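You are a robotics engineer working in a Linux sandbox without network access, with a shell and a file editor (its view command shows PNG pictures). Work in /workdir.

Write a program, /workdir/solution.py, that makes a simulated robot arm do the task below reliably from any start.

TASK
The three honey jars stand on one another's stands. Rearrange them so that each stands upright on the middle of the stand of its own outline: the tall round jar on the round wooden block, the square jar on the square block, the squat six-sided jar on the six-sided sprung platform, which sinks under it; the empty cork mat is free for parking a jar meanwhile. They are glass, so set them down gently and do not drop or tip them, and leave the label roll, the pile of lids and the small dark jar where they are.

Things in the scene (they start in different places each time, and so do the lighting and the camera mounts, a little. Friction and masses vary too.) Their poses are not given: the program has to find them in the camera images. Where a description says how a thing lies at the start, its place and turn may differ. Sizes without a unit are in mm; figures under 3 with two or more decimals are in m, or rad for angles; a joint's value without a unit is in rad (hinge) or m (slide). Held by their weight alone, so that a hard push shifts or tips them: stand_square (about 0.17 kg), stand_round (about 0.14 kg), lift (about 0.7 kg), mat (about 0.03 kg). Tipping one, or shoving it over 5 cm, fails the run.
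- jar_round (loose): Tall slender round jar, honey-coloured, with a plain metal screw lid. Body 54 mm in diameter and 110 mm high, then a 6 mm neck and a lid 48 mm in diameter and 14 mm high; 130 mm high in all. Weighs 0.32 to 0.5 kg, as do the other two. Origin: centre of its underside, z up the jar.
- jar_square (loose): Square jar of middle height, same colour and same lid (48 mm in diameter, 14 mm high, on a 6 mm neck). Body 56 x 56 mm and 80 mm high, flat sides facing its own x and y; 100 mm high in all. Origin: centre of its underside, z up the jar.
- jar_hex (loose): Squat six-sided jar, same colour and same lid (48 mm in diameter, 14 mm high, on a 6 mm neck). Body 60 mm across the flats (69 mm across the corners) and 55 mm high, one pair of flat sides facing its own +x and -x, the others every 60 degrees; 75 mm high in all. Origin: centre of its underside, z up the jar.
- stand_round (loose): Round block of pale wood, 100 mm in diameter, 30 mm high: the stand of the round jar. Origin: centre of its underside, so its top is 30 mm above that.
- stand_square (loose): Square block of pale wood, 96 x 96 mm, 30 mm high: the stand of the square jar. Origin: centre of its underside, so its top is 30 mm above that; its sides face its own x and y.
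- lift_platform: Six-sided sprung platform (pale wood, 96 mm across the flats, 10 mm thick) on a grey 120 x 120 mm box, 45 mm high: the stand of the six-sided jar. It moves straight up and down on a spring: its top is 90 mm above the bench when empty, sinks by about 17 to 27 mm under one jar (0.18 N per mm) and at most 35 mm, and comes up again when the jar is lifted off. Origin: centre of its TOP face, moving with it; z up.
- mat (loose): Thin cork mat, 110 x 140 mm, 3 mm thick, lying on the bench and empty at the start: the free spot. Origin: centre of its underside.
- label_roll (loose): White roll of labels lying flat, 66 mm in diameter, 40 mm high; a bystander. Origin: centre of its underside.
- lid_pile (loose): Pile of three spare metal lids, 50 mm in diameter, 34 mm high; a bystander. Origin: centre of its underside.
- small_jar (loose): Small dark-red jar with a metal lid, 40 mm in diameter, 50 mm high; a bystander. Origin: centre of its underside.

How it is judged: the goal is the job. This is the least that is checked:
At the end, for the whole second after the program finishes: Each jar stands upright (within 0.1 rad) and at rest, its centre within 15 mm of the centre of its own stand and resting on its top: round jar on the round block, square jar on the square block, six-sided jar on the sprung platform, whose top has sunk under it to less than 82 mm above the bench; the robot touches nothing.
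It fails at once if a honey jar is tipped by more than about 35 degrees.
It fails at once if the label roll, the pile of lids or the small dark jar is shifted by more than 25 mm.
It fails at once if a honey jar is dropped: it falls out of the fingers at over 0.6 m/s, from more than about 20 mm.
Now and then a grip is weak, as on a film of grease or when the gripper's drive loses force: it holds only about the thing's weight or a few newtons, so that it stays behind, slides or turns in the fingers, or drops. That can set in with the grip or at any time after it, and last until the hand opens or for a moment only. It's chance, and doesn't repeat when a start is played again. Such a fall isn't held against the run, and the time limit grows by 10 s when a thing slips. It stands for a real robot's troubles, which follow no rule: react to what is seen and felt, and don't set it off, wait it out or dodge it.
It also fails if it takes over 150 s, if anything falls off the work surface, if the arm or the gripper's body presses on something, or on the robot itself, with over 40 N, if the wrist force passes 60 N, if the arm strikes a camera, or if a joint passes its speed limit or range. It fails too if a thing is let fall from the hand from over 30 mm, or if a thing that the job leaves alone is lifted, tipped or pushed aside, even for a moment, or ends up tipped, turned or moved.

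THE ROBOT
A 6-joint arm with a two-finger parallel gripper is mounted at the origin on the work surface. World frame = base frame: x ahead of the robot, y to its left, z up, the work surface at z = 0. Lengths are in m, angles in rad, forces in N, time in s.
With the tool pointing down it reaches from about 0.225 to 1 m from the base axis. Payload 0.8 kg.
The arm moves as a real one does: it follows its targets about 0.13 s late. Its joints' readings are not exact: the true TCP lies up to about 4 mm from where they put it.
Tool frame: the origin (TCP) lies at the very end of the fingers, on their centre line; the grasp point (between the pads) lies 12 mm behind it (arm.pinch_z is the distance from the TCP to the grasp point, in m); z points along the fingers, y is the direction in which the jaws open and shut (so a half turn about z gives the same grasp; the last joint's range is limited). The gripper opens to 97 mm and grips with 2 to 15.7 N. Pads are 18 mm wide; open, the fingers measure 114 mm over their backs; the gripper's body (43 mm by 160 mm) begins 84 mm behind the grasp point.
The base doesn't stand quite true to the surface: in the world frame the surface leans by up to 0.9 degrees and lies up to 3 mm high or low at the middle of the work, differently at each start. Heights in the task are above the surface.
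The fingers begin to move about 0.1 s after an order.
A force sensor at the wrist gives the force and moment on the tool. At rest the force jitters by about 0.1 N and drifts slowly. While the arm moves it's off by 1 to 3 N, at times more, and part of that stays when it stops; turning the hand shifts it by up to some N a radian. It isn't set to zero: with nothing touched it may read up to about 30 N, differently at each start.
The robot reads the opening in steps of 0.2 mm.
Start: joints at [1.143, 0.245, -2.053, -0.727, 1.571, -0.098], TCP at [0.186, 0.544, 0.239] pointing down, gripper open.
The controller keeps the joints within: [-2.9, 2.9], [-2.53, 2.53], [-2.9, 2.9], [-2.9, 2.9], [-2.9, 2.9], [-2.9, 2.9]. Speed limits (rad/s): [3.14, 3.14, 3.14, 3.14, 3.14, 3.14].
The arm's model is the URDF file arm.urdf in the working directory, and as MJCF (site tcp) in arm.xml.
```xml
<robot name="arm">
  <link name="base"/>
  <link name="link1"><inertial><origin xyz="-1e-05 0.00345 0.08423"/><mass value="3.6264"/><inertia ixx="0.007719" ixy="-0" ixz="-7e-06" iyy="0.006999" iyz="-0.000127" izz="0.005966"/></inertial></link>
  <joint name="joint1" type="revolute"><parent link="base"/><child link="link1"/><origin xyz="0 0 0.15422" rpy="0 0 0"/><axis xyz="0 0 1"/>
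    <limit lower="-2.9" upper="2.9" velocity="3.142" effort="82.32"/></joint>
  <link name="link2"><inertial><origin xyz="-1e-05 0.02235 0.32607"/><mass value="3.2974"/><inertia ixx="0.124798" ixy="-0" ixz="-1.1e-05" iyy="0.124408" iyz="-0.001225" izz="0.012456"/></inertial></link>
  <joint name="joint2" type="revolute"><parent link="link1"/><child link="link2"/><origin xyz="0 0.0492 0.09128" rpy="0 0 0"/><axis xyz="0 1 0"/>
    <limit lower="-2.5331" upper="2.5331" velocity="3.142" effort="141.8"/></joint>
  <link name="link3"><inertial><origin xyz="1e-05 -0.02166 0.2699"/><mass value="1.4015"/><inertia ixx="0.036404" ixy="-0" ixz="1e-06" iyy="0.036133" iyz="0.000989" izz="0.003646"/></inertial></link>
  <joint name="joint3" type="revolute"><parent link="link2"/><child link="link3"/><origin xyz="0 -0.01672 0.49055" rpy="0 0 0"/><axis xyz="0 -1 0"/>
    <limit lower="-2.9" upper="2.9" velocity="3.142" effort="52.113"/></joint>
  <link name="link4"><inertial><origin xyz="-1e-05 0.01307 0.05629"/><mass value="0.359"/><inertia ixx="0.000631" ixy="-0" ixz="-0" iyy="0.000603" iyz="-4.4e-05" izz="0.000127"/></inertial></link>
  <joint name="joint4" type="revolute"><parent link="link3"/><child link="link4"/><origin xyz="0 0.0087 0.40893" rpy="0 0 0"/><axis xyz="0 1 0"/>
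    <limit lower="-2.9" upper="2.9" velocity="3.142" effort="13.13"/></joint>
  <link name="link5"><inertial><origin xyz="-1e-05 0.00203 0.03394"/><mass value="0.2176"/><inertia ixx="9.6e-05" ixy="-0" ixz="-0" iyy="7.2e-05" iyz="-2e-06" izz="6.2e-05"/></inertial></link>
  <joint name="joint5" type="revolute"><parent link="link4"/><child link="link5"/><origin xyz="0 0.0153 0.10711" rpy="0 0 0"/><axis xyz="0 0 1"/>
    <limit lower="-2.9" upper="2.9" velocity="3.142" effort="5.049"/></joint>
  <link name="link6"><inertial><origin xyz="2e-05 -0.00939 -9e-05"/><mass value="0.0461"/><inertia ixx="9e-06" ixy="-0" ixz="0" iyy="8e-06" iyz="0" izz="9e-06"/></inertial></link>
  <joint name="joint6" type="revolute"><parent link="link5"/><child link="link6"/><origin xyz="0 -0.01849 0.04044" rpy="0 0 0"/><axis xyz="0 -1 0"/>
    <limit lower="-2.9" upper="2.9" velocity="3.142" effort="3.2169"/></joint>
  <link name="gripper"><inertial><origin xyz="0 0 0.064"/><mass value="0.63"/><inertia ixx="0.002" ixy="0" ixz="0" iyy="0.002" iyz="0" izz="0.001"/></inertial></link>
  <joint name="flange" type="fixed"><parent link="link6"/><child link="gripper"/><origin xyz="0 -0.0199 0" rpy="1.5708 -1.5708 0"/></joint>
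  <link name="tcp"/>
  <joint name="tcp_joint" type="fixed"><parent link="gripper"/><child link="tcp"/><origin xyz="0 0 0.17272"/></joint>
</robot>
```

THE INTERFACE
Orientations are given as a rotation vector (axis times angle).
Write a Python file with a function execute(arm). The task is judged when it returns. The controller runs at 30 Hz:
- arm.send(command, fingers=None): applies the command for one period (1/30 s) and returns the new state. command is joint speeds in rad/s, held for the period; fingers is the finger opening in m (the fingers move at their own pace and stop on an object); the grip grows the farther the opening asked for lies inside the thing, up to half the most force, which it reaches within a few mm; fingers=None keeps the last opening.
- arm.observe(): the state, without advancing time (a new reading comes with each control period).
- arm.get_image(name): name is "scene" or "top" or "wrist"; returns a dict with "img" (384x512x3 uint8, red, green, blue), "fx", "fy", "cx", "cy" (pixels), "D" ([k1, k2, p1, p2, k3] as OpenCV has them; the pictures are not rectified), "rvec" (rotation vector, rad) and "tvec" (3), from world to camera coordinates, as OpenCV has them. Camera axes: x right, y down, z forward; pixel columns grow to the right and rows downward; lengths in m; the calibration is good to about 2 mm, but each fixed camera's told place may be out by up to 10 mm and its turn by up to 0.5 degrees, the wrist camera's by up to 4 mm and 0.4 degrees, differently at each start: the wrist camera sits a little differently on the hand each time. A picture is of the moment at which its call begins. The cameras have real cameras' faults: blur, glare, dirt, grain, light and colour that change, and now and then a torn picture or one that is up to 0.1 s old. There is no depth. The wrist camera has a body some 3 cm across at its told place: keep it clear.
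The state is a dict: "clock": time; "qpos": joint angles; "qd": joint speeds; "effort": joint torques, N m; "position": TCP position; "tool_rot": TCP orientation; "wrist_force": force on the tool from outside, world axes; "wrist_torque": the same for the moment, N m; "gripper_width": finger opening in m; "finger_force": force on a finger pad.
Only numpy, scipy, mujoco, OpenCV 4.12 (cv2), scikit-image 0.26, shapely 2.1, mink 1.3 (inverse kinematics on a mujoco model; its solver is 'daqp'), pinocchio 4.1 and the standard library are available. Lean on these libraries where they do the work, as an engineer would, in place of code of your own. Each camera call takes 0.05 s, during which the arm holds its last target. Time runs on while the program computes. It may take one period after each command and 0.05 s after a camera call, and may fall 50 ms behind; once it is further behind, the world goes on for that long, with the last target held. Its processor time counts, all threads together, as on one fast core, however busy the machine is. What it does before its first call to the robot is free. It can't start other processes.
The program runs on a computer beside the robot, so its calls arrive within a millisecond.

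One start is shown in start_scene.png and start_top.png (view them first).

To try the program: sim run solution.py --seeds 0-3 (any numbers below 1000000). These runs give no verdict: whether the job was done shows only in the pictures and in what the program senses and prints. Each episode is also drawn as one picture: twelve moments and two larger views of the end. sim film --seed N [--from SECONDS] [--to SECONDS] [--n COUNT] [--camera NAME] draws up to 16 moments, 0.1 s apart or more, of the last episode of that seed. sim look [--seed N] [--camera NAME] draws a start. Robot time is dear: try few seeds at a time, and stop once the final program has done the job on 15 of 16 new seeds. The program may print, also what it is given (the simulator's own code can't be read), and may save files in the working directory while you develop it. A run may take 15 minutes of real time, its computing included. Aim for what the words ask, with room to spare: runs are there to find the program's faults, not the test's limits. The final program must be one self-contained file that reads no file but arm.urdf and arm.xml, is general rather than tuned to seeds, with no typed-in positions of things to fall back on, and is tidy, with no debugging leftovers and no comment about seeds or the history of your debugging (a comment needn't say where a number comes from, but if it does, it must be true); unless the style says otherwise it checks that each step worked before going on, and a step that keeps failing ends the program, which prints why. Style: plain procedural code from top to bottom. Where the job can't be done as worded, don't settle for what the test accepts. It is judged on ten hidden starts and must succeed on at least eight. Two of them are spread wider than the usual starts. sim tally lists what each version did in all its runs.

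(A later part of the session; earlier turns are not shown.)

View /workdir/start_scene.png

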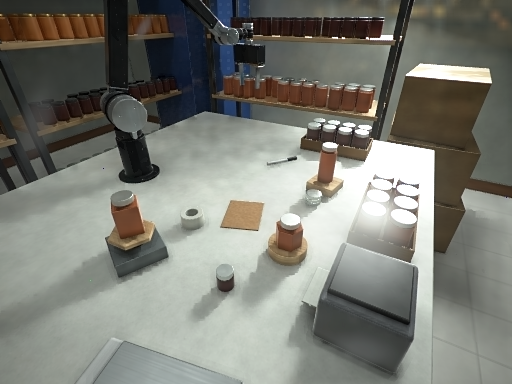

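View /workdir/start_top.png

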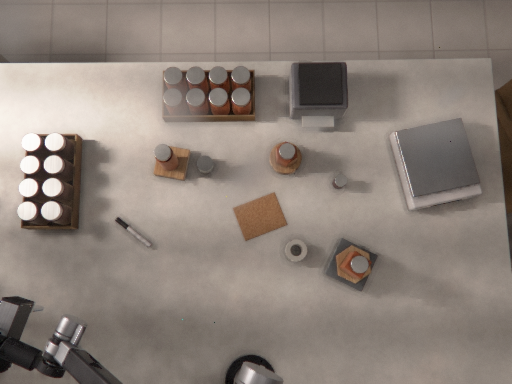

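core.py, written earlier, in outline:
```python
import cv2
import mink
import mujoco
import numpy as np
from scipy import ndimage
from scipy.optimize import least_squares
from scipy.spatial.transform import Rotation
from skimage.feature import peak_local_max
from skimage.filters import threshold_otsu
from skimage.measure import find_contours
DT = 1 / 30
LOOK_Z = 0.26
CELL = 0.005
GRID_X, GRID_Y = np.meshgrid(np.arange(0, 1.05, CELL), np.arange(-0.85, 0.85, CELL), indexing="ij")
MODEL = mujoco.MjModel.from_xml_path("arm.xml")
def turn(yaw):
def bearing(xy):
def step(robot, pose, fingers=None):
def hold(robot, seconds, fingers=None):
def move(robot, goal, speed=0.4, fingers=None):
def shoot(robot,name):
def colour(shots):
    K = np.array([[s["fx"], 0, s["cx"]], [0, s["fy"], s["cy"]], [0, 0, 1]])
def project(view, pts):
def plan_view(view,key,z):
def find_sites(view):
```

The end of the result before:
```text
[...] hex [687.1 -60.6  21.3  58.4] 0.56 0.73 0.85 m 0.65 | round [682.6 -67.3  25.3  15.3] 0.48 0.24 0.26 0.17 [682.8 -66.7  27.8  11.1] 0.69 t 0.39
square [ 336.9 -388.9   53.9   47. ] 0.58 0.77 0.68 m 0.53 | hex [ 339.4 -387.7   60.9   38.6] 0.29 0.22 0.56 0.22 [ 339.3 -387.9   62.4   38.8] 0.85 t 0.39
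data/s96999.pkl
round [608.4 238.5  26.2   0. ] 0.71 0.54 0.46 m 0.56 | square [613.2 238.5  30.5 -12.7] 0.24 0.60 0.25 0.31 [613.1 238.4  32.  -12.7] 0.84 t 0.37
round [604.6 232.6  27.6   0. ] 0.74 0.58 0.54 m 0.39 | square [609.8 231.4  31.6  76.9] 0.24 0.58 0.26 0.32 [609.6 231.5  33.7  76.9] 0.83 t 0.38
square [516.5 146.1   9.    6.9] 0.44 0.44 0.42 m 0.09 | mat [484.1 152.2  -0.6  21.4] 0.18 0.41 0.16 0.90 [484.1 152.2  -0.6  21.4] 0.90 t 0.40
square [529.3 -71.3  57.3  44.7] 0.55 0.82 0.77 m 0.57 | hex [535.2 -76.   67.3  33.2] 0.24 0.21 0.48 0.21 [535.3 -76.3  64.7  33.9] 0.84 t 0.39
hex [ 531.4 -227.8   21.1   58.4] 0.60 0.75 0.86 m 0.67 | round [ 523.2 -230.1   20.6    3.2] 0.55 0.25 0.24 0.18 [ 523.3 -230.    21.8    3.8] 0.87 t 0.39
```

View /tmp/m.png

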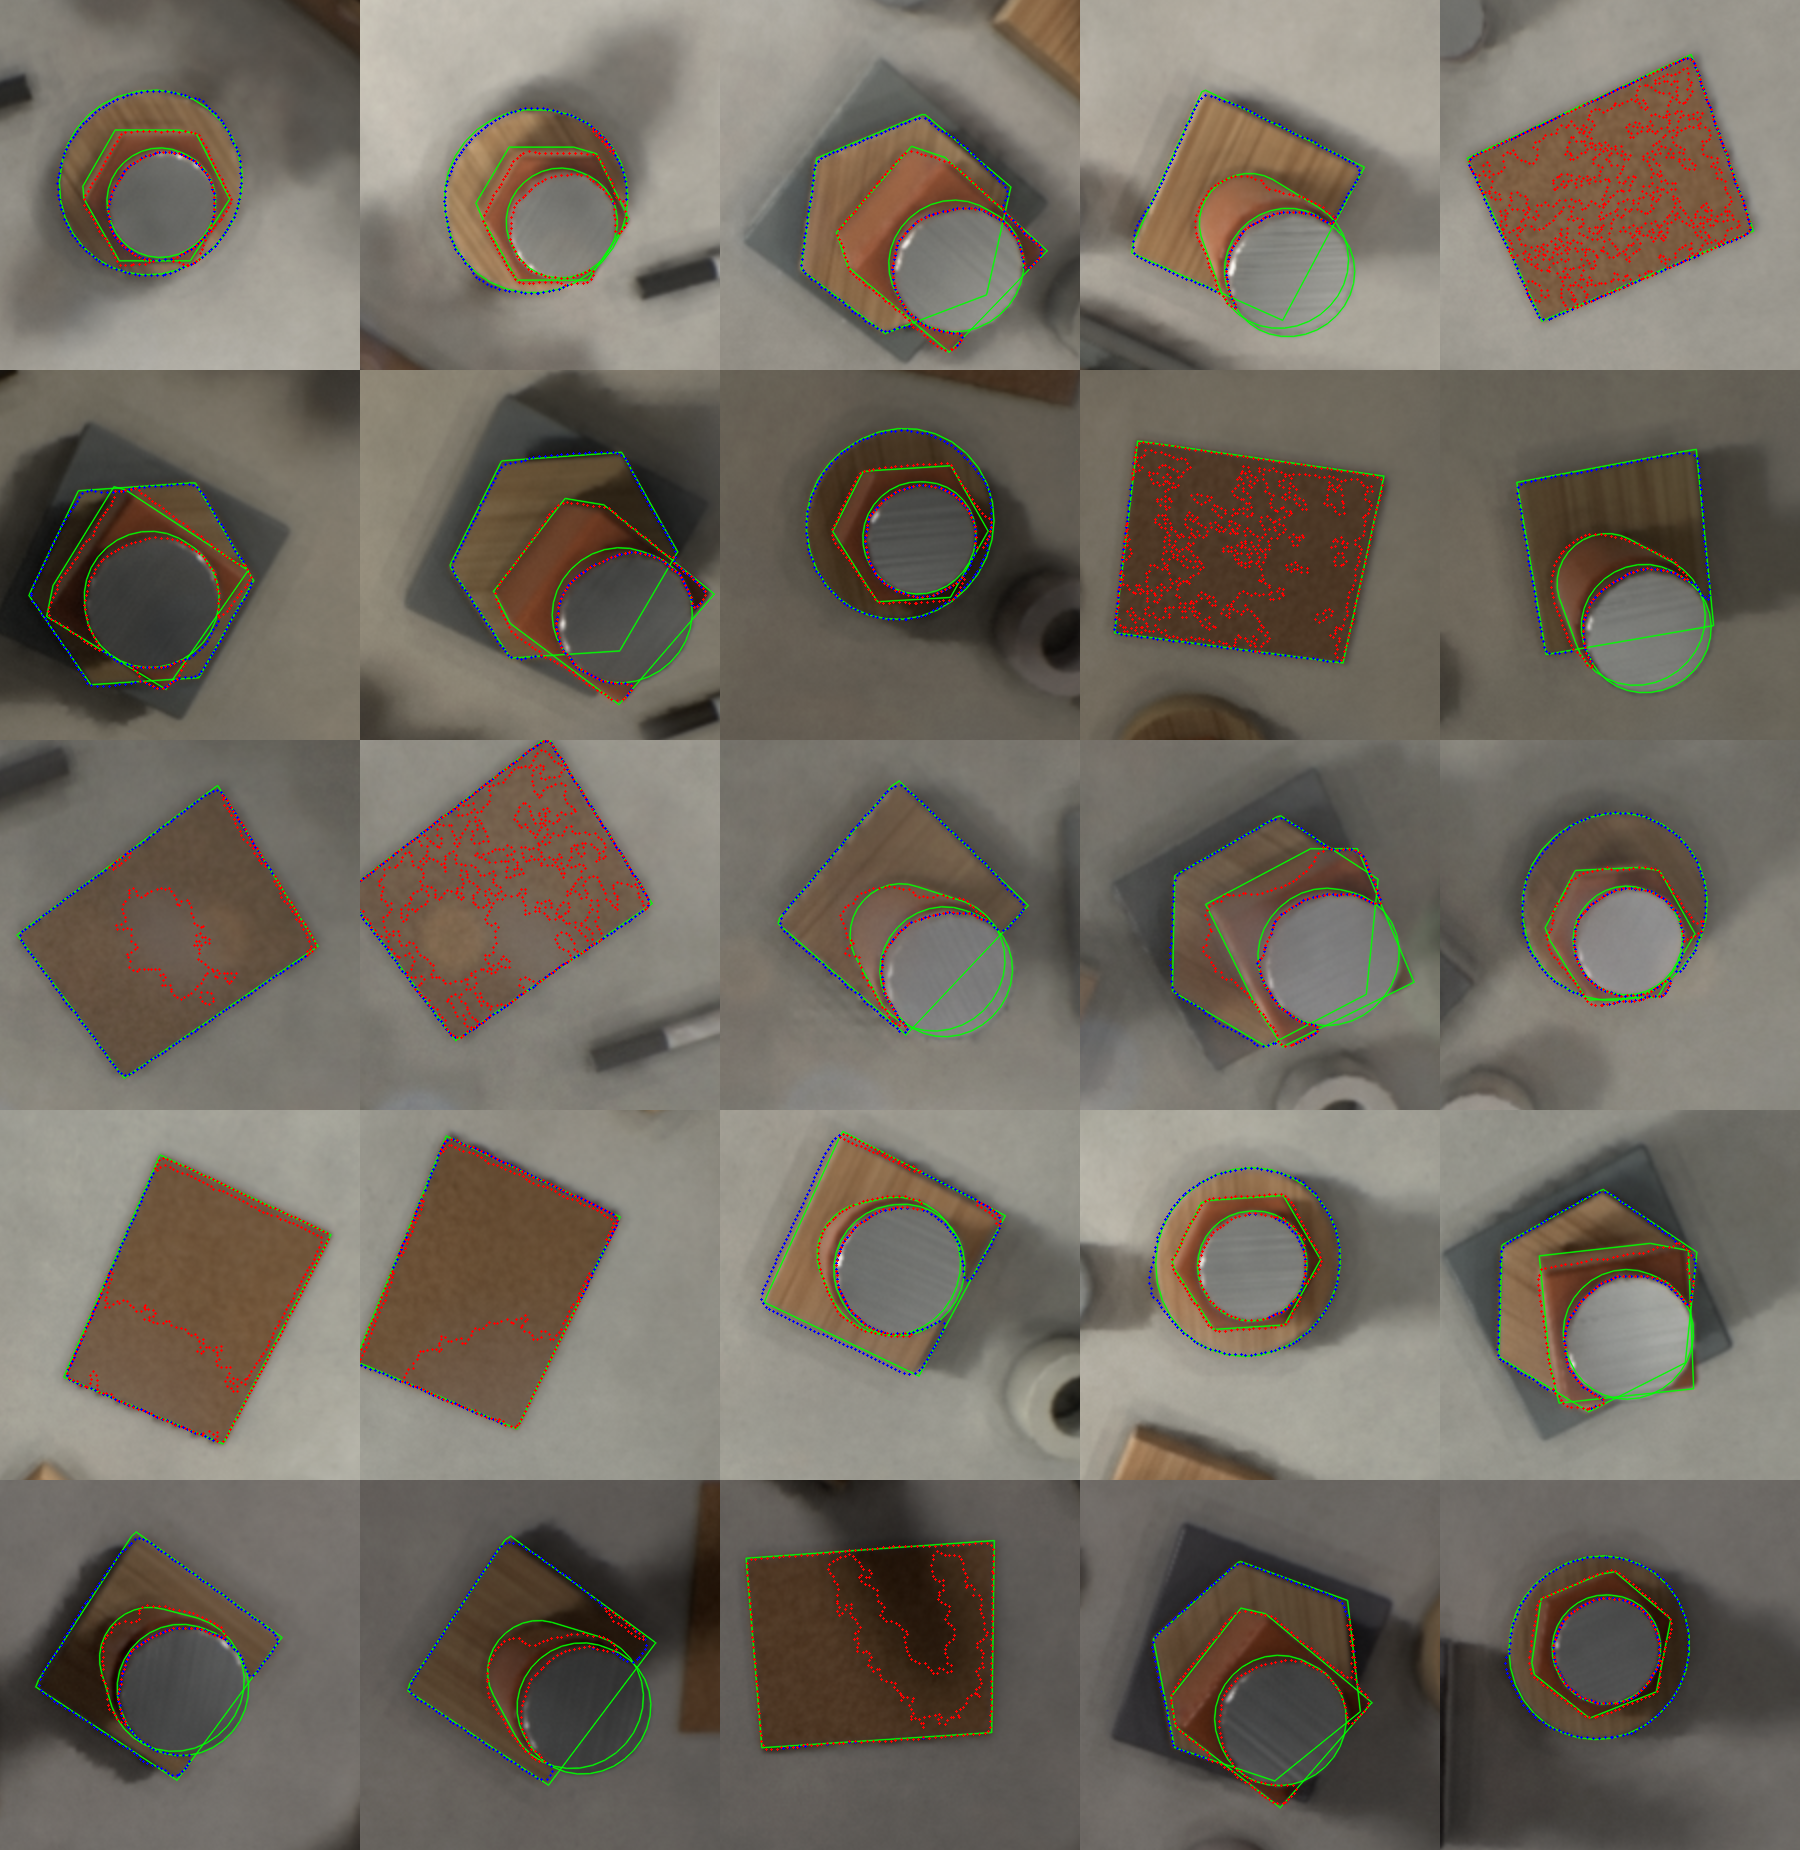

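```bash
cd /workdir; sed -i 's/lift=np.array(\[0,0,shape\[.body.\]+.02\])/lift=np.array([0,0,shape["body"]+.016])/' fit.py; cat core.py fit.py > probe.py; cat >> probe.py <<'E'
import pickle
_step=step;LOG=[];TAG=['']
def step(robot,pose,fingers=None):
    s=_step(robot,pose,fingers);LOG.append((TAG[0],np.array(pose),s));return s
def look(robot,xy,yaw,e):
    views=[]
    for side in (.045,-.045):
        move(robot,np.r_[xy+turn(yaw)@[-.035,side-.007],LOOK_Z,yaw]);hold(robot,.35)
        v=colour(shoot(robot,'wrist'));v['eye'][:2]-=turn(yaw)@e;trace(v,xy);views.append(v)
    ss=[fit_stand(views,k,[np.r_[xy,sh['top'],y] for y in np.arange(0,max(sh['period'],.1),.53)]) for k,sh in STANDS.items()]
    _,sk,sp=max(ss,key=lambda f:f[0])
    js=[fit_jar(views,k,sp[:3],.03) for k in JARS];q,jk,jp,m=max(js,key=lambda f:f[0])
    print(sk,sp,jk,jp)
    return sk,sp,jk,jp
def line(robot,dz,v):
    for i in range(round(abs(dz)/v/DT)): step(robot,robot['pose']+[0,0,np.sign(dz)*v*DT,0])
def execute(arm):
    np.set_printoptions(precision=4,suppress=True)
    robot=start(arm);pics=[]
    top=shoot(robot,'top');sites=sorted([p for p,s in find_sites(colour(top))[1:4]],key=lambda p:-bearing(p))
    y=bearing(sites[0]);a=look(robot,sites[0],y+np.pi/2,np.zeros(2));b=look(robot,sites[0],y-np.pi/2,np.zeros(2))
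    e=turn(y+np.pi/2).T@(a[1][:2]-b[1][:2]+a[3][:2]-b[3][:2])/4;print(e)
    for xy in sites:
        TAG[0]='look';sk,sp,jk,jp=look(robot,xy,bearing(xy),e);J=JARS[jk]
        yaw=bearing(xy)
        if J['period']: yaw+=(jp[3]+np.pi/2-yaw+J['period']/2)%J['period']-J['period']/2
        move(robot,np.r_[jp[:2],.22,yaw]);TAG[0]='down'
        g=np.r_[jp[:2],sp[2]+J['grip'],yaw];move(robot,g,.2,J['width']+.025);hold(robot,.4)
        pics.append(shoot(robot,'wrist'));TAG[0]='close'
        for w in np.linspace(J['width']+.025,J['width']-.01,20): step(robot,g,w)
        hold(robot,.4);hold(robot,.4,0.0);pics.append(shoot(robot,'wrist'))
        TAG[0]='lift';move(robot,g+[0,0,.04,0],.05);hold(robot,.6);pics.append(shoot(robot,'wrist'))
        TAG[0]='side';g[:2]=sp[:2];move(robot,g+[0,0,.04,0],.05);hold(robot,.4)
        TAG[0]='set';line(robot,-.043,.015);hold(robot,.5)
        TAG[0]='open'
        for w in np.linspace(J['width']-.01,J['width']+.025,20): step(robot,robot['pose'],w)
        hold(robot,.3);TAG[0]='up';move(robot,np.r_[g[:2],LOOK_Z,yaw],.3);look(robot,sp[:2],bearing(xy),e)
    pickle.dump((LOG,pics),open('data/g.pkl','wb'))
E
sim run probe.py --seeds 3
python -c "import matplotlib; print(matplotlib.__version__)"
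```

```text
seed 3: ran (59.18 s, 2.67 s of it while the program computed)
  peaks (forces smoothed over 0.04 s; joint_speed as a share of its limit): {'wrist_N': 13.11, 'joint_speed': 0.71}
  printed:
    round [ 0.6836  0.2025  0.0315 -0.004 ] hex [0.6873 0.195  0.0335 0.92  ]
    round [0.6814 0.2033 0.0281 0.0887] hex [0.6847 0.1951 0.0309 0.88  ]
    [-0.0006 -0.0011]
    round [ 0.6825  0.2032  0.0295 -0.0298] hex [0.6858 0.195  0.029  0.9   ]
    round [0.6822 0.2029 0.027  0.1052] hex [0.6837 0.2044 0.0304 0.9   ]
    hex [0.4495 0.1011 0.0699 0.7173] square [0.4465 0.1074 0.0674 1.18  ]
    hex [ 0.4493  0.1011  0.0709 -0.337 ] square [0.4496 0.1014 0.0666 1.18  ]
    square [ 0.5164 -0.0557  0.0297  1.6425] round [ 0.5119 -0.0564  0.0279  0.    ]
    square [ 0.5163 -0.0558  0.0299  0.0752] round [ 0.5178 -0.0554  0.0266  0.    ]
seed 3 drawn, picture: /workdir/pics/film_7_3.png
1 run
Traceback (most recent call last):
  File "<string>", line 1, in <module>
    import matplotlib; print(matplotlib.__version__)
    ^^^^^^^^^^^^^^^^^
ModuleNotFoundError: No module named 'matplotlib'
```

```bash
cd /workdir; cat > t5.py <<'E'
import pickle,numpy as np,cv2
np.set_printoptions(precision=2,suppress=True,linewidth=150)
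L,P=pickle.load(open('data/g.pkl','rb'))
for i,(t,p,s) in enumerate(L):
    if t in('close','lift','set','open') and i%4==0: print(t,'%.2f z %.1f %.1f w %.1f ff %.2f'%(s['clock'],p[2]*1e3,s['position'][2]*1e3,s['gripper_width']*1e3,s['finger_force']),s['wrist_force'],s['wrist_torque'])
cv2.imwrite('/tmp/m.png',np.vstack([np.hstack([p[0]['img'][...,::-1] for p in P[3*i:3*i+3]]) for i in range(3)]))
E
python t5.py
```

View /tmp/m.png

```text
close 13.85 z 54.5 55.6 w 84.9 ff 0.00 [ 2.52 -0.48  0.03] [-0.   -0.03  0.  ]
close 13.98 z 54.5 55.4 w 79.3 ff 0.00 [ 2.52 -0.11  0.07] [-0.01 -0.03 -0.  ]
close 14.12 z 54.5 55.4 w 72.2 ff 0.00 [ 2.63 -0.06  0.1 ] [-0.   -0.03 -0.  ]
close 14.25 z 54.5 55.4 w 64.7 ff 0.00 [ 2.62 -0.09  0.07] [ 0.   -0.03 -0.01]
close 14.38 z 54.5 55.4 w 59.9 ff 7.84 [2.55 0.51 0.  ] [ 0.1  -0.02 -0.01]
close 14.52 z 54.5 55.4 w 59.9 ff 7.84 [ 0.89 -0.2   3.76] [-0.02  0.27 -0.01]
close 14.65 z 54.5 55.4 w 59.9 ff 7.84 [ 0.89 -0.16  3.76] [-0.    0.28 -0.01]
close 14.78 z 54.5 55.4 w 59.9 ff 7.84 [ 0.84 -0.17  3.75] [-0.    0.29 -0.01]
close 14.92 z 54.5 55.4 w 59.9 ff 7.84 [ 0.8  -0.2   3.74] [-0.    0.29 -0.01]
close 15.05 z 54.5 55.4 w 59.9 ff 7.84 [ 0.83 -0.22  3.75] [-0.    0.29 -0.01]
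close 15.18 z 54.5 55.4 w 59.9 ff 7.84 [ 0.83 -0.09  3.78] [-0.    0.28 -0.01]
lift 15.47 z 55.6 55.4 w 59.9 ff 7.84 [ 0.86 -0.02  3.77] [-0.    0.29 -0.  ]
lift 15.60 z 58.7 55.4 w 59.9 ff 7.84 [0.86 0.02 3.71] [-0.    0.29 -0.01]
lift 15.73 z 63.6 55.4 w 59.9 ff 7.84 [ 4.8  -0.12  2.16] [-0.01 -0.44  0.  ]
lift 15.87 z 69.6 58.1 w 59.9 ff 7.84 [ 2.81 -0.37 -5.05] [ 0.01 -0.06 -0.01]
lift 16.00 z 76.2 66.5 w 59.9 ff 7.84 [ 3.22 -0.5  -4.62] [ 0.02 -0.05 -0.01]
lift 16.13 z 82.5 74.8 w 59.9 ff 7.84 [ 2.44 -0.22 -4.64] [ 0.01 -0.05 -0.01]
lift 16.27 z 88.1 81.4 w 59.9 ff 7.84 [ 2.71 -0.07 -3.77] [ 0.01 -0.04 -0.  ]
lift 16.40 z 92.1 87.8 w 59.9 ff 7.84 [ 1.9  -0.53 -4.25] [ 0.   -0.05 -0.01]
lift 16.53 z 94.2 92.6 w 59.9 ff 7.84 [ 2.62 -0.29 -4.3 ] [ 0.01 -0.05 -0.01]
lift 16.67 z 94.5 94.8 w 59.9 ff 7.84 [ 2.5  -0.29 -4.12] [ 0.01 -0.04 -0.01]
lift 16.80 z 94.5 95.0 w 59.9 ff 7.84 [ 2.61 -0.13 -4.66] [ 0.   -0.04 -0.  ]
lift 16.93 z 94.5 95.1 w 59.9 ff 7.84 [ 2.54  0.03 -4.45] [ 0.01 -0.04 -0.01]
lift 17.07 z 94.5 95.2 w 59.9 ff 7.84 [ 2.49 -0.07 -4.47] [ 0.01 -0.04 -0.01]
lift 17.20 z 94.5 95.2 w 59.9 ff 7.84 [ 2.58 -0.04 -4.47] [ 0.   -0.04 -0.  ]
set 18.15 z 93.0 96.5 w 59.9 ff 7.84 [ 2.85 -0.61 -4.35] [ 0.01 -0.03 -0.01]
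set 18.28 z 91.0 97.0 w 59.9 ff 7.84 [ 2.94 -0.13 -4.29] [ 0.01 -0.03 -0.01]
set 18.42 z 89.0 97.0 w 59.9 ff 7.84 [ 2.31 -0.21 -4.08] [-0.01 -0.01  0.  ]
set 18.55 z 87.0 93.8 w 59.9 ff 7.84 [ 3.35  0.22 -4.41] [-0.   -0.03 -0.  ]
set 18.68 z 85.0 89.3 w 59.9 ff 7.84 [ 2.41  0.08 -4.74] [ 0.01 -0.03 -0.  ]
set 18.82 z 83.0 86.2 w 59.9 ff 7.84 [ 2.56 -0.19 -4.45] [ 0.01 -0.04 -0.01]
set 18.95 z 81.0 83.8 w 59.9 ff 7.85 [ 2.81  0.11 -4.1 ] [ 0.   -0.04 -0.  ]
set 19.08 z 79.0 81.7 w 59.9 ff 7.84 [ 2.68 -0.25 -4.43] [ 0.01 -0.05 -0.  ]
set 19.22 z 77.0 79.6 w 59.9 ff 7.84 [ 2.65 -0.34 -4.4 ] [ 0.   -0.04 -0.01]
set 19.35 z 75.0 77.6 w 59.9 ff 7.84 [ 2.43 -0.48 -4.16] [ 0.01 -0.04 -0.01]
set 19.48 z 73.0 75.6 w 59.9 ff 7.84 [ 2.86 -0.4  -4.49] [ 0.01 -0.04 -0.01]
set 19.62 z 71.0 73.6 w 59.9 ff 7.84 [ 2.69 -0.26 -4.23] [ 0.   -0.04 -0.01]
set 19.75 z 69.0 71.6 w 59.9 ff 7.84 [ 2.74 -0.3  -4.02] [ 0.01 -0.04  0.  ]
set 19.88 z 67.0 69.6 w 59.9 ff 7.84 [ 2.6   0.04 -4.25] [ 0.01 -0.04 -0.  ]
set 20.02 z 65.0 67.6 w 59.9 ff 7.84 [ 2.51 -0.02 -4.22] [ 0.01 -0.04 -0.  ]
set 20.15 z 63.0 65.6 w 59.9 ff 7.84 [ 2.27 -0.41 -4.57] [ 0.01 -0.03 -0.01]
set 20.28 z 61.0 63.6 w 59.9 ff 7.84 [ 2.51 -0.23 -4.52] [ 0.   -0.04 -0.  ]
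set 20.42 z 59.0 61.6 w 59.9 ff 7.84 [ 2.51 -0.43 -4.59] [ 0.   -0.04 -0.  ]
set 20.55 z 57.0 59.6 w 59.9 ff 7.84 [ 2.76 -0.32 -4.14] [ 0.01 -0.04 -0.  ]
set 20.68 z 55.0 57.6 w 59.9 ff 7.84 [ 2.36 -0.43 -4.39] [ 0.01 -0.04 -0.  ]
set 20.82 z 53.0 55.6 w 59.9 ff 7.84 [ 2.57 -0.29 -4.34] [ 0.01 -0.04 -0.  ]
set 20.95 z 51.5 55.4 w 59.9 ff 7.86 [ 0.59 -0.73  5.96] [0.05 0.53 0.02]
set 21.08 z 51.5 55.4 w 60.1 ff 7.86 [-0.39 -0.81  8.2 ] [0.07 0.63 0.03]
set 21.22 z 51.5 55.4 w 60.1 ff 7.86 [-0.07 -0.76  7.94] [0.08 0.61 0.03]
set 21.35 z 51.5 55.4 w 60.1 ff 7.86 [-0.19 -0.8   7.9 ] [0.08 0.61 0.02]
open 21.48 z 51.5 55.4 w 60.1 ff 7.86 [-0.06 -0.82  7.82] [0.08 0.62 0.02]
open 21.62 z 51.5 55.4 w 60.1 ff 7.86 [-0.15 -0.86  7.87] [0.08 0.61 0.02]
open 21.75 z 51.5 54.9 w 60.6 ff 0.00 [ 1.61 -0.63 -0.55] [-0.06  0.03 -0.01]
open 21.88 z 51.5 53.2 w 66.6 ff 0.00 [2.88 0.03 0.25] [-0.   -0.04 -0.01]
open 22.02 z 51.5 52.8 w 73.8 ff 0.00 [ 2.57 -0.01  0.02] [-0.   -0.03 -0.  ]
open 22.15 z 51.5 52.6 w 81.2 ff 0.00 [ 2.64 -0.24  0.11] [-0.   -0.04 -0.  ]
open 22.28 z 51.5 52.5 w 84.7 ff 0.00 [ 2.55 -0.05  0.28] [-0.   -0.03 -0.01]
close 30.36 z 109.9 111.0 w 81.0 ff 0.00 [ 2.6  -0.47  0.33] [ 0.   -0.03  0.01]
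close 30.49 z 109.9 110.9 w 77.3 ff 0.00 [ 2.63 -0.33  0.16] [ 0.   -0.03  0.01]
close 30.62 z 109.9 110.9 w 70.1 ff 0.00 [ 2.68 -0.35  0.27] [ 0.   -0.03  0.01]
close 30.76 z 109.9 110.5 w 62.6 ff 0.00 [ 2.63 -0.44  0.12] [ 0.   -0.03  0.01]
close 30.89 z 109.9 110.3 w 56.1 ff 7.83 [ 3.1  -0.13  0.32] [-0.03 -0.08  0.02]
close 31.02 z 109.9 110.3 w 56.1 ff 7.83 [ 2.92 -0.24  0.21] [ 0.05 -0.12  0.01]
close 31.16 z 109.9 110.3 w 56.1 ff 7.83 [ 2.9  -0.29  0.3 ] [ 0.05 -0.11  0.02]
close 31.29 z 109.9 110.3 w 56.1 ff 7.83 [ 2.93 -0.22  0.3 ] [ 0.05 -0.12  0.01]
close 31.43 z 109.9 110.3 w 56.1 ff 7.83 [ 2.93 -0.27  0.19] [ 0.04 -0.11  0.02]
close 31.56 z 109.9 110.3 w 56.1 ff 7.83 [ 2.9  -0.18  0.13] [ 0.04 -0.12  0.02]
close 31.69 z 109.9 110.3 w 56.1 ff 7.83 [ 2.91 -0.22  0.33] [ 0.04 -0.12  0.02]
lift 31.98 z 110.6 110.3 w 56.1 ff 7.83 [ 2.98 -0.17  0.22] [ 0.05 -0.12  0.02]
lift 32.11 z 113.2 110.3 w 56.1 ff 7.83 [ 3.68 -0.37  0.62] [ 0.07 -0.24  0.01]
lift 32.24 z 117.7 110.4 w 56.1 ff 7.84 [ 3.47 -0.12 -0.79] [ 0.14 -0.3  -0.  ]
lift 32.38 z 123.4 115.3 w 56.1 ff 7.83 [ 2.53 -0.52 -1.11] [ 0.08 -0.26  0.  ]
lift 32.51 z 129.9 122.0 w 56.1 ff 7.82 [ 2.05 -1.06 -2.98] [-0.01 -0.    0.01]
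lift 32.64 z 136.4 129.7 w 56.1 ff 7.82 [ 3.26 -0.27 -3.47] [ 0.01 -0.05  0.01]
lift 32.77 z 142.2 136.9 w 56.1 ff 7.82 [ 2.75  0.03 -3.21] [ 0.01 -0.04  0.01]
lift 32.91 z 146.7 143.0 w 56.1 ff 7.82 [ 2.44 -0.53 -3.73] [ 0.01 -0.04  0.01]
lift 33.04 z 149.3 147.5 w 56.1 ff 7.82 [ 2.73 -0.49 -3.77] [ 0.01 -0.04  0.01]
lift 33.17 z 149.9 149.9 w 56.1 ff 7.82 [ 2.42 -0.17 -3.75] [ 0.   -0.04  0.01]
lift 33.31 z 149.9 150.4 w 56.1 ff 7.82 [ 2.57 -0.25 -3.77] [ 0.01 -0.04  0.01]
lift 33.44 z 149.9 150.4 w 56.1 ff 7.82 [ 2.65 -0.2  -3.92] [ 0.01 -0.03  0.01]
lift 33.58 z 149.9 150.4 w 56.1 ff 7.82 [ 2.73 -0.23 -3.78] [ 0.01 -0.04  0.01]
lift 33.71 z 149.9 150.5 w 56.1 ff 7.82 [ 2.64  0.03 -3.84] [ 0.01 -0.04  0.01]
set 34.66 z 148.9 151.5 w 56.1 ff 7.82 [ 2.72 -0.16 -3.83] [ 0.01 -0.04  0.02]
set 34.79 z 146.9 151.3 w 56.1 ff 7.82 [ 2.25 -0.17 -3.95] [0.   0.   0.01]
set 34.92 z 144.9 149.5 w 56.1 ff 7.82 [ 2.85 -0.25 -3.45] [-0.   -0.04  0.01]
set 35.06 z 142.9 147.3 w 56.1 ff 7.82 [ 2.3   0.09 -3.83] [ 0.   -0.03  0.01]
set 35.19 z 140.9 145.2 w 56.1 ff 7.82 [ 2.37 -0.37 -3.87] [ 0.02 -0.05  0.01]
set 35.33 z 138.9 142.1 w 56.1 ff 7.82 [ 2.54 -0.11 -3.55] [ 0.   -0.03  0.01]
set 35.46 z 136.9 139.6 w 56.1 ff 7.82 [ 2.45 -0.11 -3.86] [ 0.01 -0.04  0.01]
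set 35.59 z 134.9 137.5 w 56.1 ff 7.82 [ 2.57 -0.26 -3.49] [ 0.01 -0.04  0.02]
set 35.73 z 132.9 135.4 w 56.1 ff 7.82 [ 2.91 -0.41 -3.56] [ 0.01 -0.04  0.01]
set 35.86 z 130.9 133.3 w 56.1 ff 7.82 [ 2.69 -0.49 -4.09] [ 0.01 -0.04  0.01]
set 35.99 z 128.9 131.3 w 56.1 ff 7.82 [ 2.61 -0.15 -3.04] [ 0.01 -0.03  0.01]
set 36.12 z 126.9 129.4 w 56.1 ff 7.82 [ 2.6   0.   -2.95] [ 0.01 -0.01  0.01]
set 36.26 z 124.9 127.4 w 56.1 ff 7.82 [ 2.33 -0.05 -2.4 ] [0.01 0.   0.01]
set 36.39 z 122.9 125.5 w 56.1 ff 7.82 [ 2.26 -0.35 -2.9 ] [0.02 0.   0.02]
set 36.52 z 120.9 123.5 w 56.1 ff 7.82 [ 2.44 -0.39 -1.88] [0.03 0.   0.02]
set 36.66 z 118.9 121.5 w 56.1 ff 7.82 [ 1.97  0.12 -1.49] [0.03 0.   0.02]
set 36.79 z 116.9 119.5 w 56.1 ff 7.82 [ 2.29 -0.27 -1.35] [ 0.04 -0.    0.02]
set 36.92 z 114.9 117.5 w 56.1 ff 7.82 [ 2.23 -0.17 -0.79] [ 0.05 -0.    0.02]
set 37.06 z 112.9 115.5 w 56.1 ff 7.82 [ 2.81 -0.25 -0.59] [ 0.06 -0.02  0.02]
set 37.19 z 110.9 113.5 w 56.1 ff 7.82 [ 2.93  0.17 -0.42] [ 0.08 -0.04  0.02]
set 37.33 z 108.9 111.5 w 56.1 ff 7.82 [3.12 0.31 0.46] [ 0.08 -0.06  0.02]
set 37.46 z 106.9 109.5 w 56.1 ff 7.82 [ 3.35 -0.16  0.97] [ 0.1  -0.08  0.02]
set 37.59 z 106.9 108.0 w 56.1 ff 7.82 [3.42 0.28 0.68] [ 0.13 -0.17  0.02]
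set 37.73 z 106.9 107.7 w 56.1 ff 7.82 [3.48 0.37 0.63] [ 0.14 -0.21  0.01]
set 37.86 z 106.9 107.7 w 56.1 ff 7.83 [3.44 0.24 0.73] [ 0.15 -0.21  0.01]
open 37.99 z 106.9 107.7 w 56.1 ff 7.83 [3.72 0.18 0.82] [ 0.13 -0.24  0.01]
open 38.12 z 106.9 107.6 w 56.1 ff 7.83 [3.62 0.18 0.63] [ 0.13 -0.24  0.  ]
open 38.26 z 106.9 107.6 w 56.1 ff 7.83 [3.54 0.01 0.72] [ 0.12 -0.24  0.01]
open 38.39 z 106.9 107.3 w 60.8 ff 0.00 [ 2.52 -0.14  0.08] [-0.   -0.03  0.01]
open 38.52 z 106.9 107.3 w 68.0 ff 0.00 [ 2.69 -0.32  0.22] [ 0.   -0.03  0.01]
open 38.66 z 106.9 107.3 w 75.4 ff 0.00 [ 2.7  -0.28  0.15] [ 0.   -0.03  0.01]
open 38.79 z 106.9 107.3 w 80.5 ff 0.00 [ 2.65 -0.3   0.17] [-0.   -0.03  0.01]
open 38.92 z 106.9 107.3 w 81.0 ff 0.00 [ 2.61 -0.28  0.19] [ 0.01 -0.03  0.01]
close 46.35 z 94.7 95.8 w 79.1 ff 0.00 [ 2.54 -0.22  0.17] [ 0.   -0.03  0.01]
close 46.48 z 94.7 95.8 w 73.5 ff 0.00 [ 2.7  -0.23  0.38] [-0.   -0.04  0.01]
close 46.62 z 94.7 95.2 w 66.1 ff 0.00 [ 2.52 -0.25  0.21] [ 0.   -0.03  0.  ]
close 46.75 z 94.7 95.1 w 58.9 ff 0.00 [ 2.56 -0.25  0.3 ] [-0.   -0.03  0.01]
close 46.88 z 94.7 95.1 w 53.8 ff 7.85 [ 2.65 -1.28  1.43] [-0.1  -0.04  0.01]
close 47.02 z 94.7 95.1 w 53.8 ff 7.84 [ 2.6  -1.15  1.16] [-0.11 -0.04  0.01]
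close 47.15 z 94.7 95.1 w 53.8 ff 7.85 [ 2.7  -1.19  1.07] [-0.1  -0.03  0.  ]
close 47.28 z 94.7 95.1 w 53.8 ff 7.85 [ 2.61 -1.17  1.2 ] [-0.1  -0.03  0.  ]
close 47.42 z 94.7 95.1 w 53.8 ff 7.85 [ 2.7  -1.2   1.25] [-0.1  -0.03  0.  ]
close 47.55 z 94.7 95.1 w 53.8 ff 7.84 [ 2.68 -1.11  1.17] [-0.1  -0.04  0.01]
close 47.68 z 94.7 95.1 w 53.8 ff 7.85 [ 2.66 -1.17  1.21] [-0.11 -0.03  0.  ]
lift 47.97 z 95.8 95.1 w 53.8 ff 7.85 [ 2.69 -1.2   1.16] [-0.1  -0.04  0.  ]
lift 48.10 z 98.9 95.1 w 53.8 ff 7.85 [ 3.21 -1.61  4.52] [-0.17 -0.19 -0.01]
lift 48.23 z 103.7 95.4 w 53.8 ff 7.84 [ 2.6  -0.31 -5.07] [ 0.03 -0.03  0.01]
lift 48.37 z 109.8 100.8 w 53.8 ff 7.84 [ 2.73  0.11 -4.56] [ 0.01 -0.05  0.  ]
lift 48.50 z 116.3 107.6 w 53.8 ff 7.84 [ 2.4   0.16 -5.14] [ 0.01 -0.01  0.  ]
lift 48.63 z 122.7 115.8 w 53.8 ff 7.84 [ 2.24 -0.77 -4.12] [ 0.01 -0.07  0.01]
lift 48.77 z 128.2 123.4 w 53.8 ff 7.84 [ 2.38 -0.17 -4.61] [ 0.01 -0.06  0.01]
lift 48.90 z 132.3 129.1 w 53.8 ff 7.84 [ 2.51  0.   -4.44] [ 0.03 -0.05  0.01]
lift 49.03 z 134.4 133.0 w 53.8 ff 7.84 [ 2.74 -0.34 -4.86] [ 0.01 -0.05  0.01]
lift 49.17 z 134.7 135.0 w 53.8 ff 7.84 [ 2.89 -0.23 -4.56] [ 0.01 -0.05  0.01]
lift 49.30 z 134.7 135.2 w 53.8 ff 7.84 [ 2.82 -0.25 -4.4 ] [ 0.01 -0.04  0.01]
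lift 49.43 z 134.7 135.2 w 53.8 ff 7.84 [ 2.79 -0.17 -4.46] [ 0.01 -0.05  0.  ]
lift 49.57 z 134.7 135.2 w 53.8 ff 7.84 [ 2.75 -0.26 -4.43] [ 0.01 -0.05  0.01]
lift 49.70 z 134.7 135.2 w 53.8 ff 7.84 [ 2.66 -0.26 -4.48] [ 0.01 -0.05  0.  ]
set 50.65 z 133.2 135.8 w 53.8 ff 7.84 [ 2.84  0.01 -4.41] [ 0.01 -0.04  0.  ]
set 50.78 z 131.2 133.8 w 53.8 ff 7.84 [ 2.57 -0.28 -4.34] [ 0.01 -0.03  0.01]
set 50.92 z 129.2 132.2 w 53.8 ff 7.84 [ 2.43  0.04 -4.39] [ 0.01 -0.05  0.01]
set 51.05 z 127.2 130.7 w 53.8 ff 7.84 [ 2.68 -0.38 -4.35] [ 0.01 -0.04  0.01]
set 51.18 z 125.2 129.2 w 53.8 ff 7.84 [ 2.65 -0.23 -4.2 ] [ 0.01 -0.07  0.01]
set 51.32 z 123.2 126.5 w 53.8 ff 7.84 [ 2.54 -0.17 -4.49] [ 0.01 -0.03  0.01]
set 51.45 z 121.2 124.0 w 53.8 ff 7.84 [ 3.14 -0.06 -4.57] [ 0.   -0.04  0.01]
set 51.58 z 119.2 121.8 w 53.8 ff 7.84 [ 2.57  0.19 -4.08] [ 0.02 -0.05  0.01]
set 51.72 z 117.2 119.7 w 53.8 ff 7.84 [ 2.85 -0.12 -4.3 ] [ 0.   -0.05  0.01]
set 51.85 z 115.2 117.6 w 53.8 ff 7.84 [ 2.69 -0.2  -4.18] [ 0.01 -0.04  0.01]
set 51.98 z 113.2 115.6 w 53.8 ff 7.84 [ 2.62 -0.33 -4.17] [ 0.01 -0.05  0.  ]
set 52.12 z 111.2 113.6 w 53.8 ff 7.84 [ 2.41 -0.14 -4.47] [ 0.01 -0.05  0.01]
set 52.25 z 109.2 111.6 w 53.8 ff 7.84 [ 2.65 -0.28 -4.19] [ 0.01 -0.05  0.01]
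set 52.38 z 107.2 109.6 w 53.8 ff 7.84 [ 2.17 -0.18 -4.42] [ 0.01 -0.05 -0.  ]
set 52.52 z 105.2 107.6 w 53.8 ff 7.84 [ 2.52  0.32 -4.1 ] [ 0.01 -0.05  0.  ]
set 52.65 z 103.2 105.6 w 53.8 ff 7.84 [ 2.71  0.13 -4.39] [ 0.01 -0.04  0.01]
set 52.78 z 101.2 103.6 w 53.8 ff 7.84 [ 2.83 -0.29 -4.26] [ 0.01 -0.05  0.01]
set 52.92 z 99.2 101.6 w 53.8 ff 7.84 [ 2.56 -0.02 -3.83] [ 0.01 -0.04  0.  ]
set 53.05 z 97.2 99.6 w 53.8 ff 7.84 [ 2.7   0.1  -4.33] [ 0.01 -0.05  0.01]
set 53.18 z 95.2 97.6 w 53.8 ff 7.84 [ 2.36 -0.1  -4.35] [ 0.01 -0.04  0.01]
set 53.32 z 93.2 95.6 w 53.8 ff 7.84 [ 2.82  0.04 -4.26] [ 0.01 -0.04  0.  ]
set 53.45 z 91.7 95.2 w 53.8 ff 7.85 [-0.72  0.5   9.47] [0.25 0.61 0.02]
set 53.58 z 91.7 95.1 w 53.8 ff 7.86 [-1.61  0.59 12.53] [0.3  0.77 0.04]
set 53.72 z 91.7 95.1 w 53.8 ff 7.86 [-1.97  0.78 12.19] [0.32 0.8  0.05]
set 53.85 z 91.7 95.2 w 53.8 ff 7.86 [-1.94  0.79 12.1 ] [0.32 0.8  0.05]
open 53.98 z 91.7 95.1 w 53.8 ff 7.86 [-1.94  0.82 12.1 ] [0.32 0.8  0.05]
open 54.12 z 91.7 95.1 w 53.8 ff 7.86 [-1.97  0.86 12.02] [0.32 0.79 0.05]
open 54.25 z 91.7 94.7 w 54.5 ff 0.00 [ 1.53 -0.63 -0.64] [-0.02  0.04  0.  ]
open 54.38 z 91.7 93.4 w 60.6 ff 0.00 [2.95 0.05 0.12] [ 0.   -0.03  0.01]
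open 54.52 z 91.7 92.9 w 68.0 ff 0.00 [ 2.54 -0.3   0.32] [-0.   -0.04  0.  ]
open 54.65 z 91.7 92.6 w 75.2 ff 0.00 [2.65 0.06 0.34] [-0.   -0.03  0.01]
open 54.78 z 91.7 92.3 w 78.9 ff 0.00 [2.68 0.01 0.41] [ 0.   -0.03  0.  ]
```

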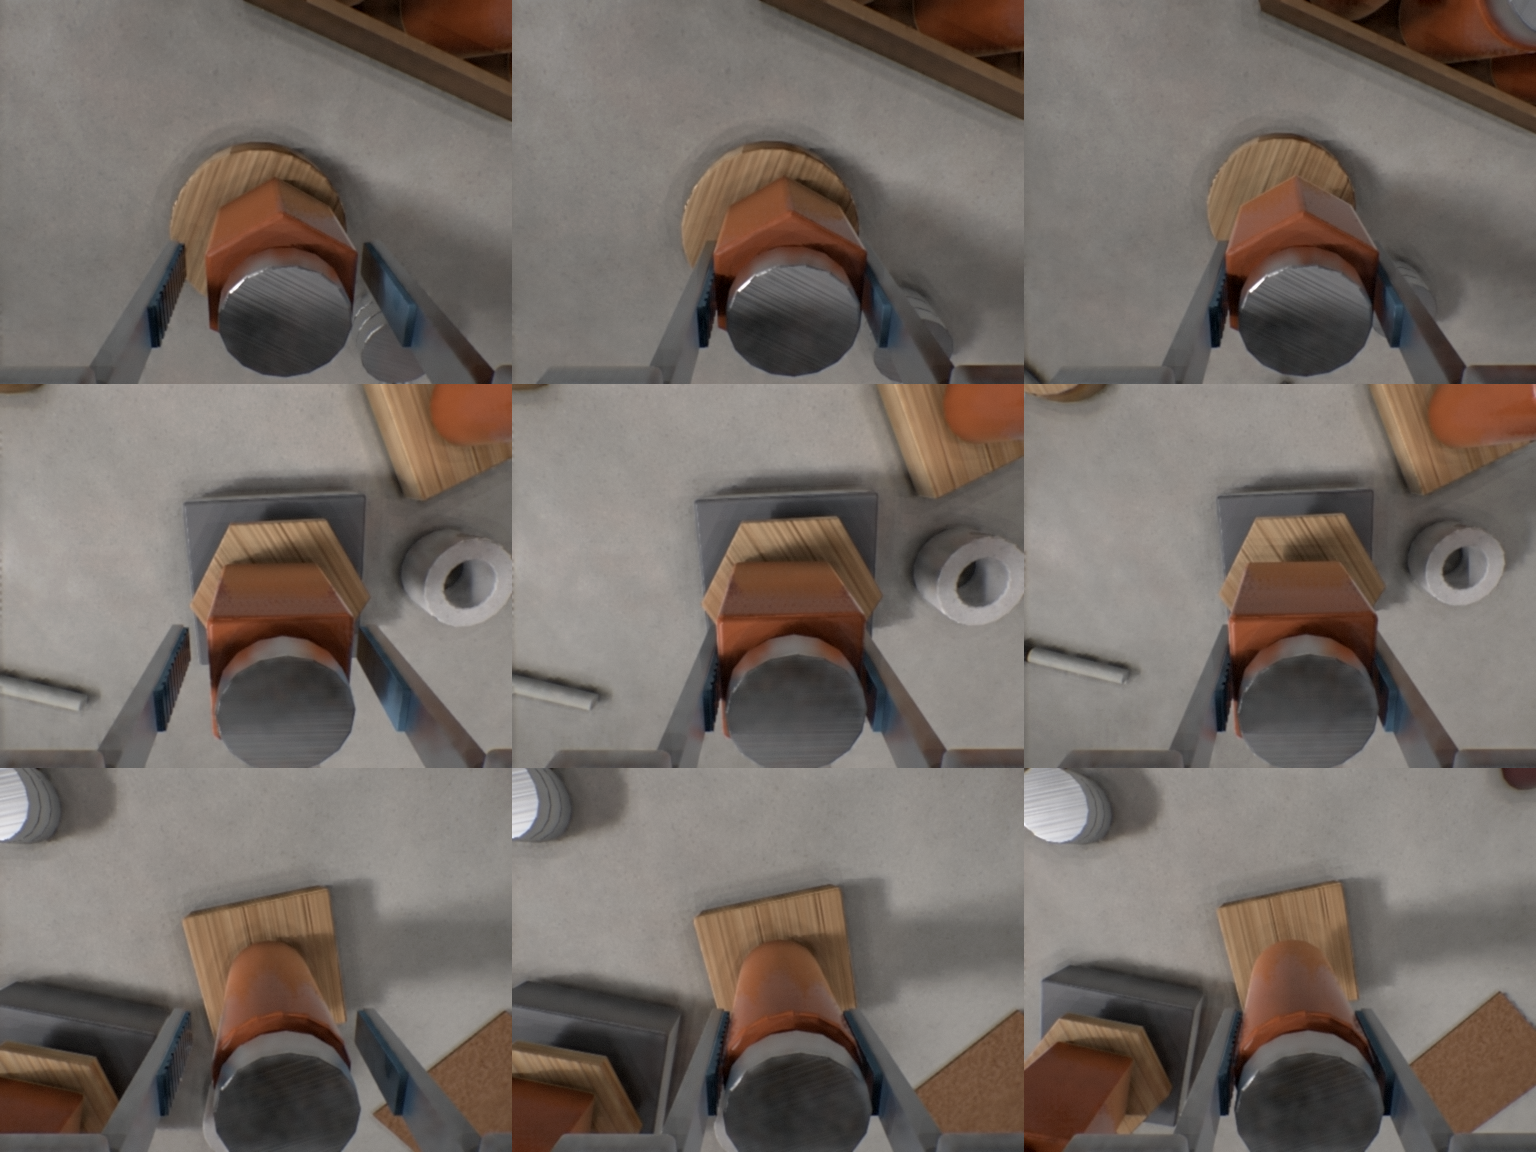

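```bash
cd /workdir; cat > t6.py <<'E'
from core import *
import pickle,glob
out,log=pickle.load(open('data/p10131.pkl','rb'))
sh=out[0][1];S=[pickle.load(open(f,'rb'))[0] for f in sorted(glob.glob('data/s*.pkl'))]
for i in (7,9,12,14,15,18,19,20,24,28,29,30,35,38,40):S.append([dict(sh,img=np.ascontiguousarray(cv2.imread(f'pics/look_{i}.png')[...,::-1]))]*3)
ims=[]
for s in S:
    v=colour(s);v['edge']=np.sqrt((v['slopes'][0].mean(2)**2+v['slopes'][1].mean(2)**2))
    e=plan_view(v,'edge',.02);im=plan_view(v,'img',.02)[...,::-1].copy()
    sl=(slice(40,180),slice(60,280))
    m=np.median(e[sl]);t=max(.016,3.5*m);print('%.4f'%m,end=' ')
    im[e>t]=(0,255,0)
    ims.append(cv2.resize(im[sl][::-1,::-1],None,fx=2,fy=2,interpolation=0))
cv2.imwrite('/tmp/m.png',np.vstack([np.hstack(ims[4*i:4*i+4]) for i in range(5)]))
# printer
t=colour([out[0][1]]*3);s=colour([out[1][1]]*3)
def ray(v,u): d=v['R'].T@np.linalg.inv(v['K'])@np.r_[u,1];return v['eye'],d/np.linalg.norm(d)
for a,b in (((293,70),(345,240)),((296,108),(345,240)),((338,108),(322,300)),((338,69),(416,322)),((293,69),(417,258))):
    (e1,d1),(e2,d2)=ray(t,a),ray(s,b);k=np.linalg.lstsq(np.c_[d1,-d2],e2-e1,rcond=None)[0];print(e1+k[0]*d1,e2+k[1]*d2)
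E
python t6.py
```

View /tmp/m.png

```text
0.0066 0.0052 0.0066 0.0090 0.0054 0.0060 0.0059 0.0077 0.0079 0.0062 0.0062 0.0063 0.0099 0.0055 0.0106 0.0052 0.0057 0.0059 0.0074 0.0075 [ 0.90318962 -0.12943601  0.15581115] [ 0.80700648 -0.170188    0.1150159 ]
[ 0.80792249 -0.1399894   0.09136645] [ 0.80508067 -0.14099595  0.0903953 ]
[ 0.81700362 -0.27513666  0.05904222] [ 0.79814013 -0.28420048  0.05365874]
[ 0.94001741 -0.27841343  0.0758825 ] [ 0.95001471 -0.27647908  0.08012653]
[ 0.93691559 -0.13508315  0.08968367] [ 0.94571189 -0.13371217  0.09363213]
```

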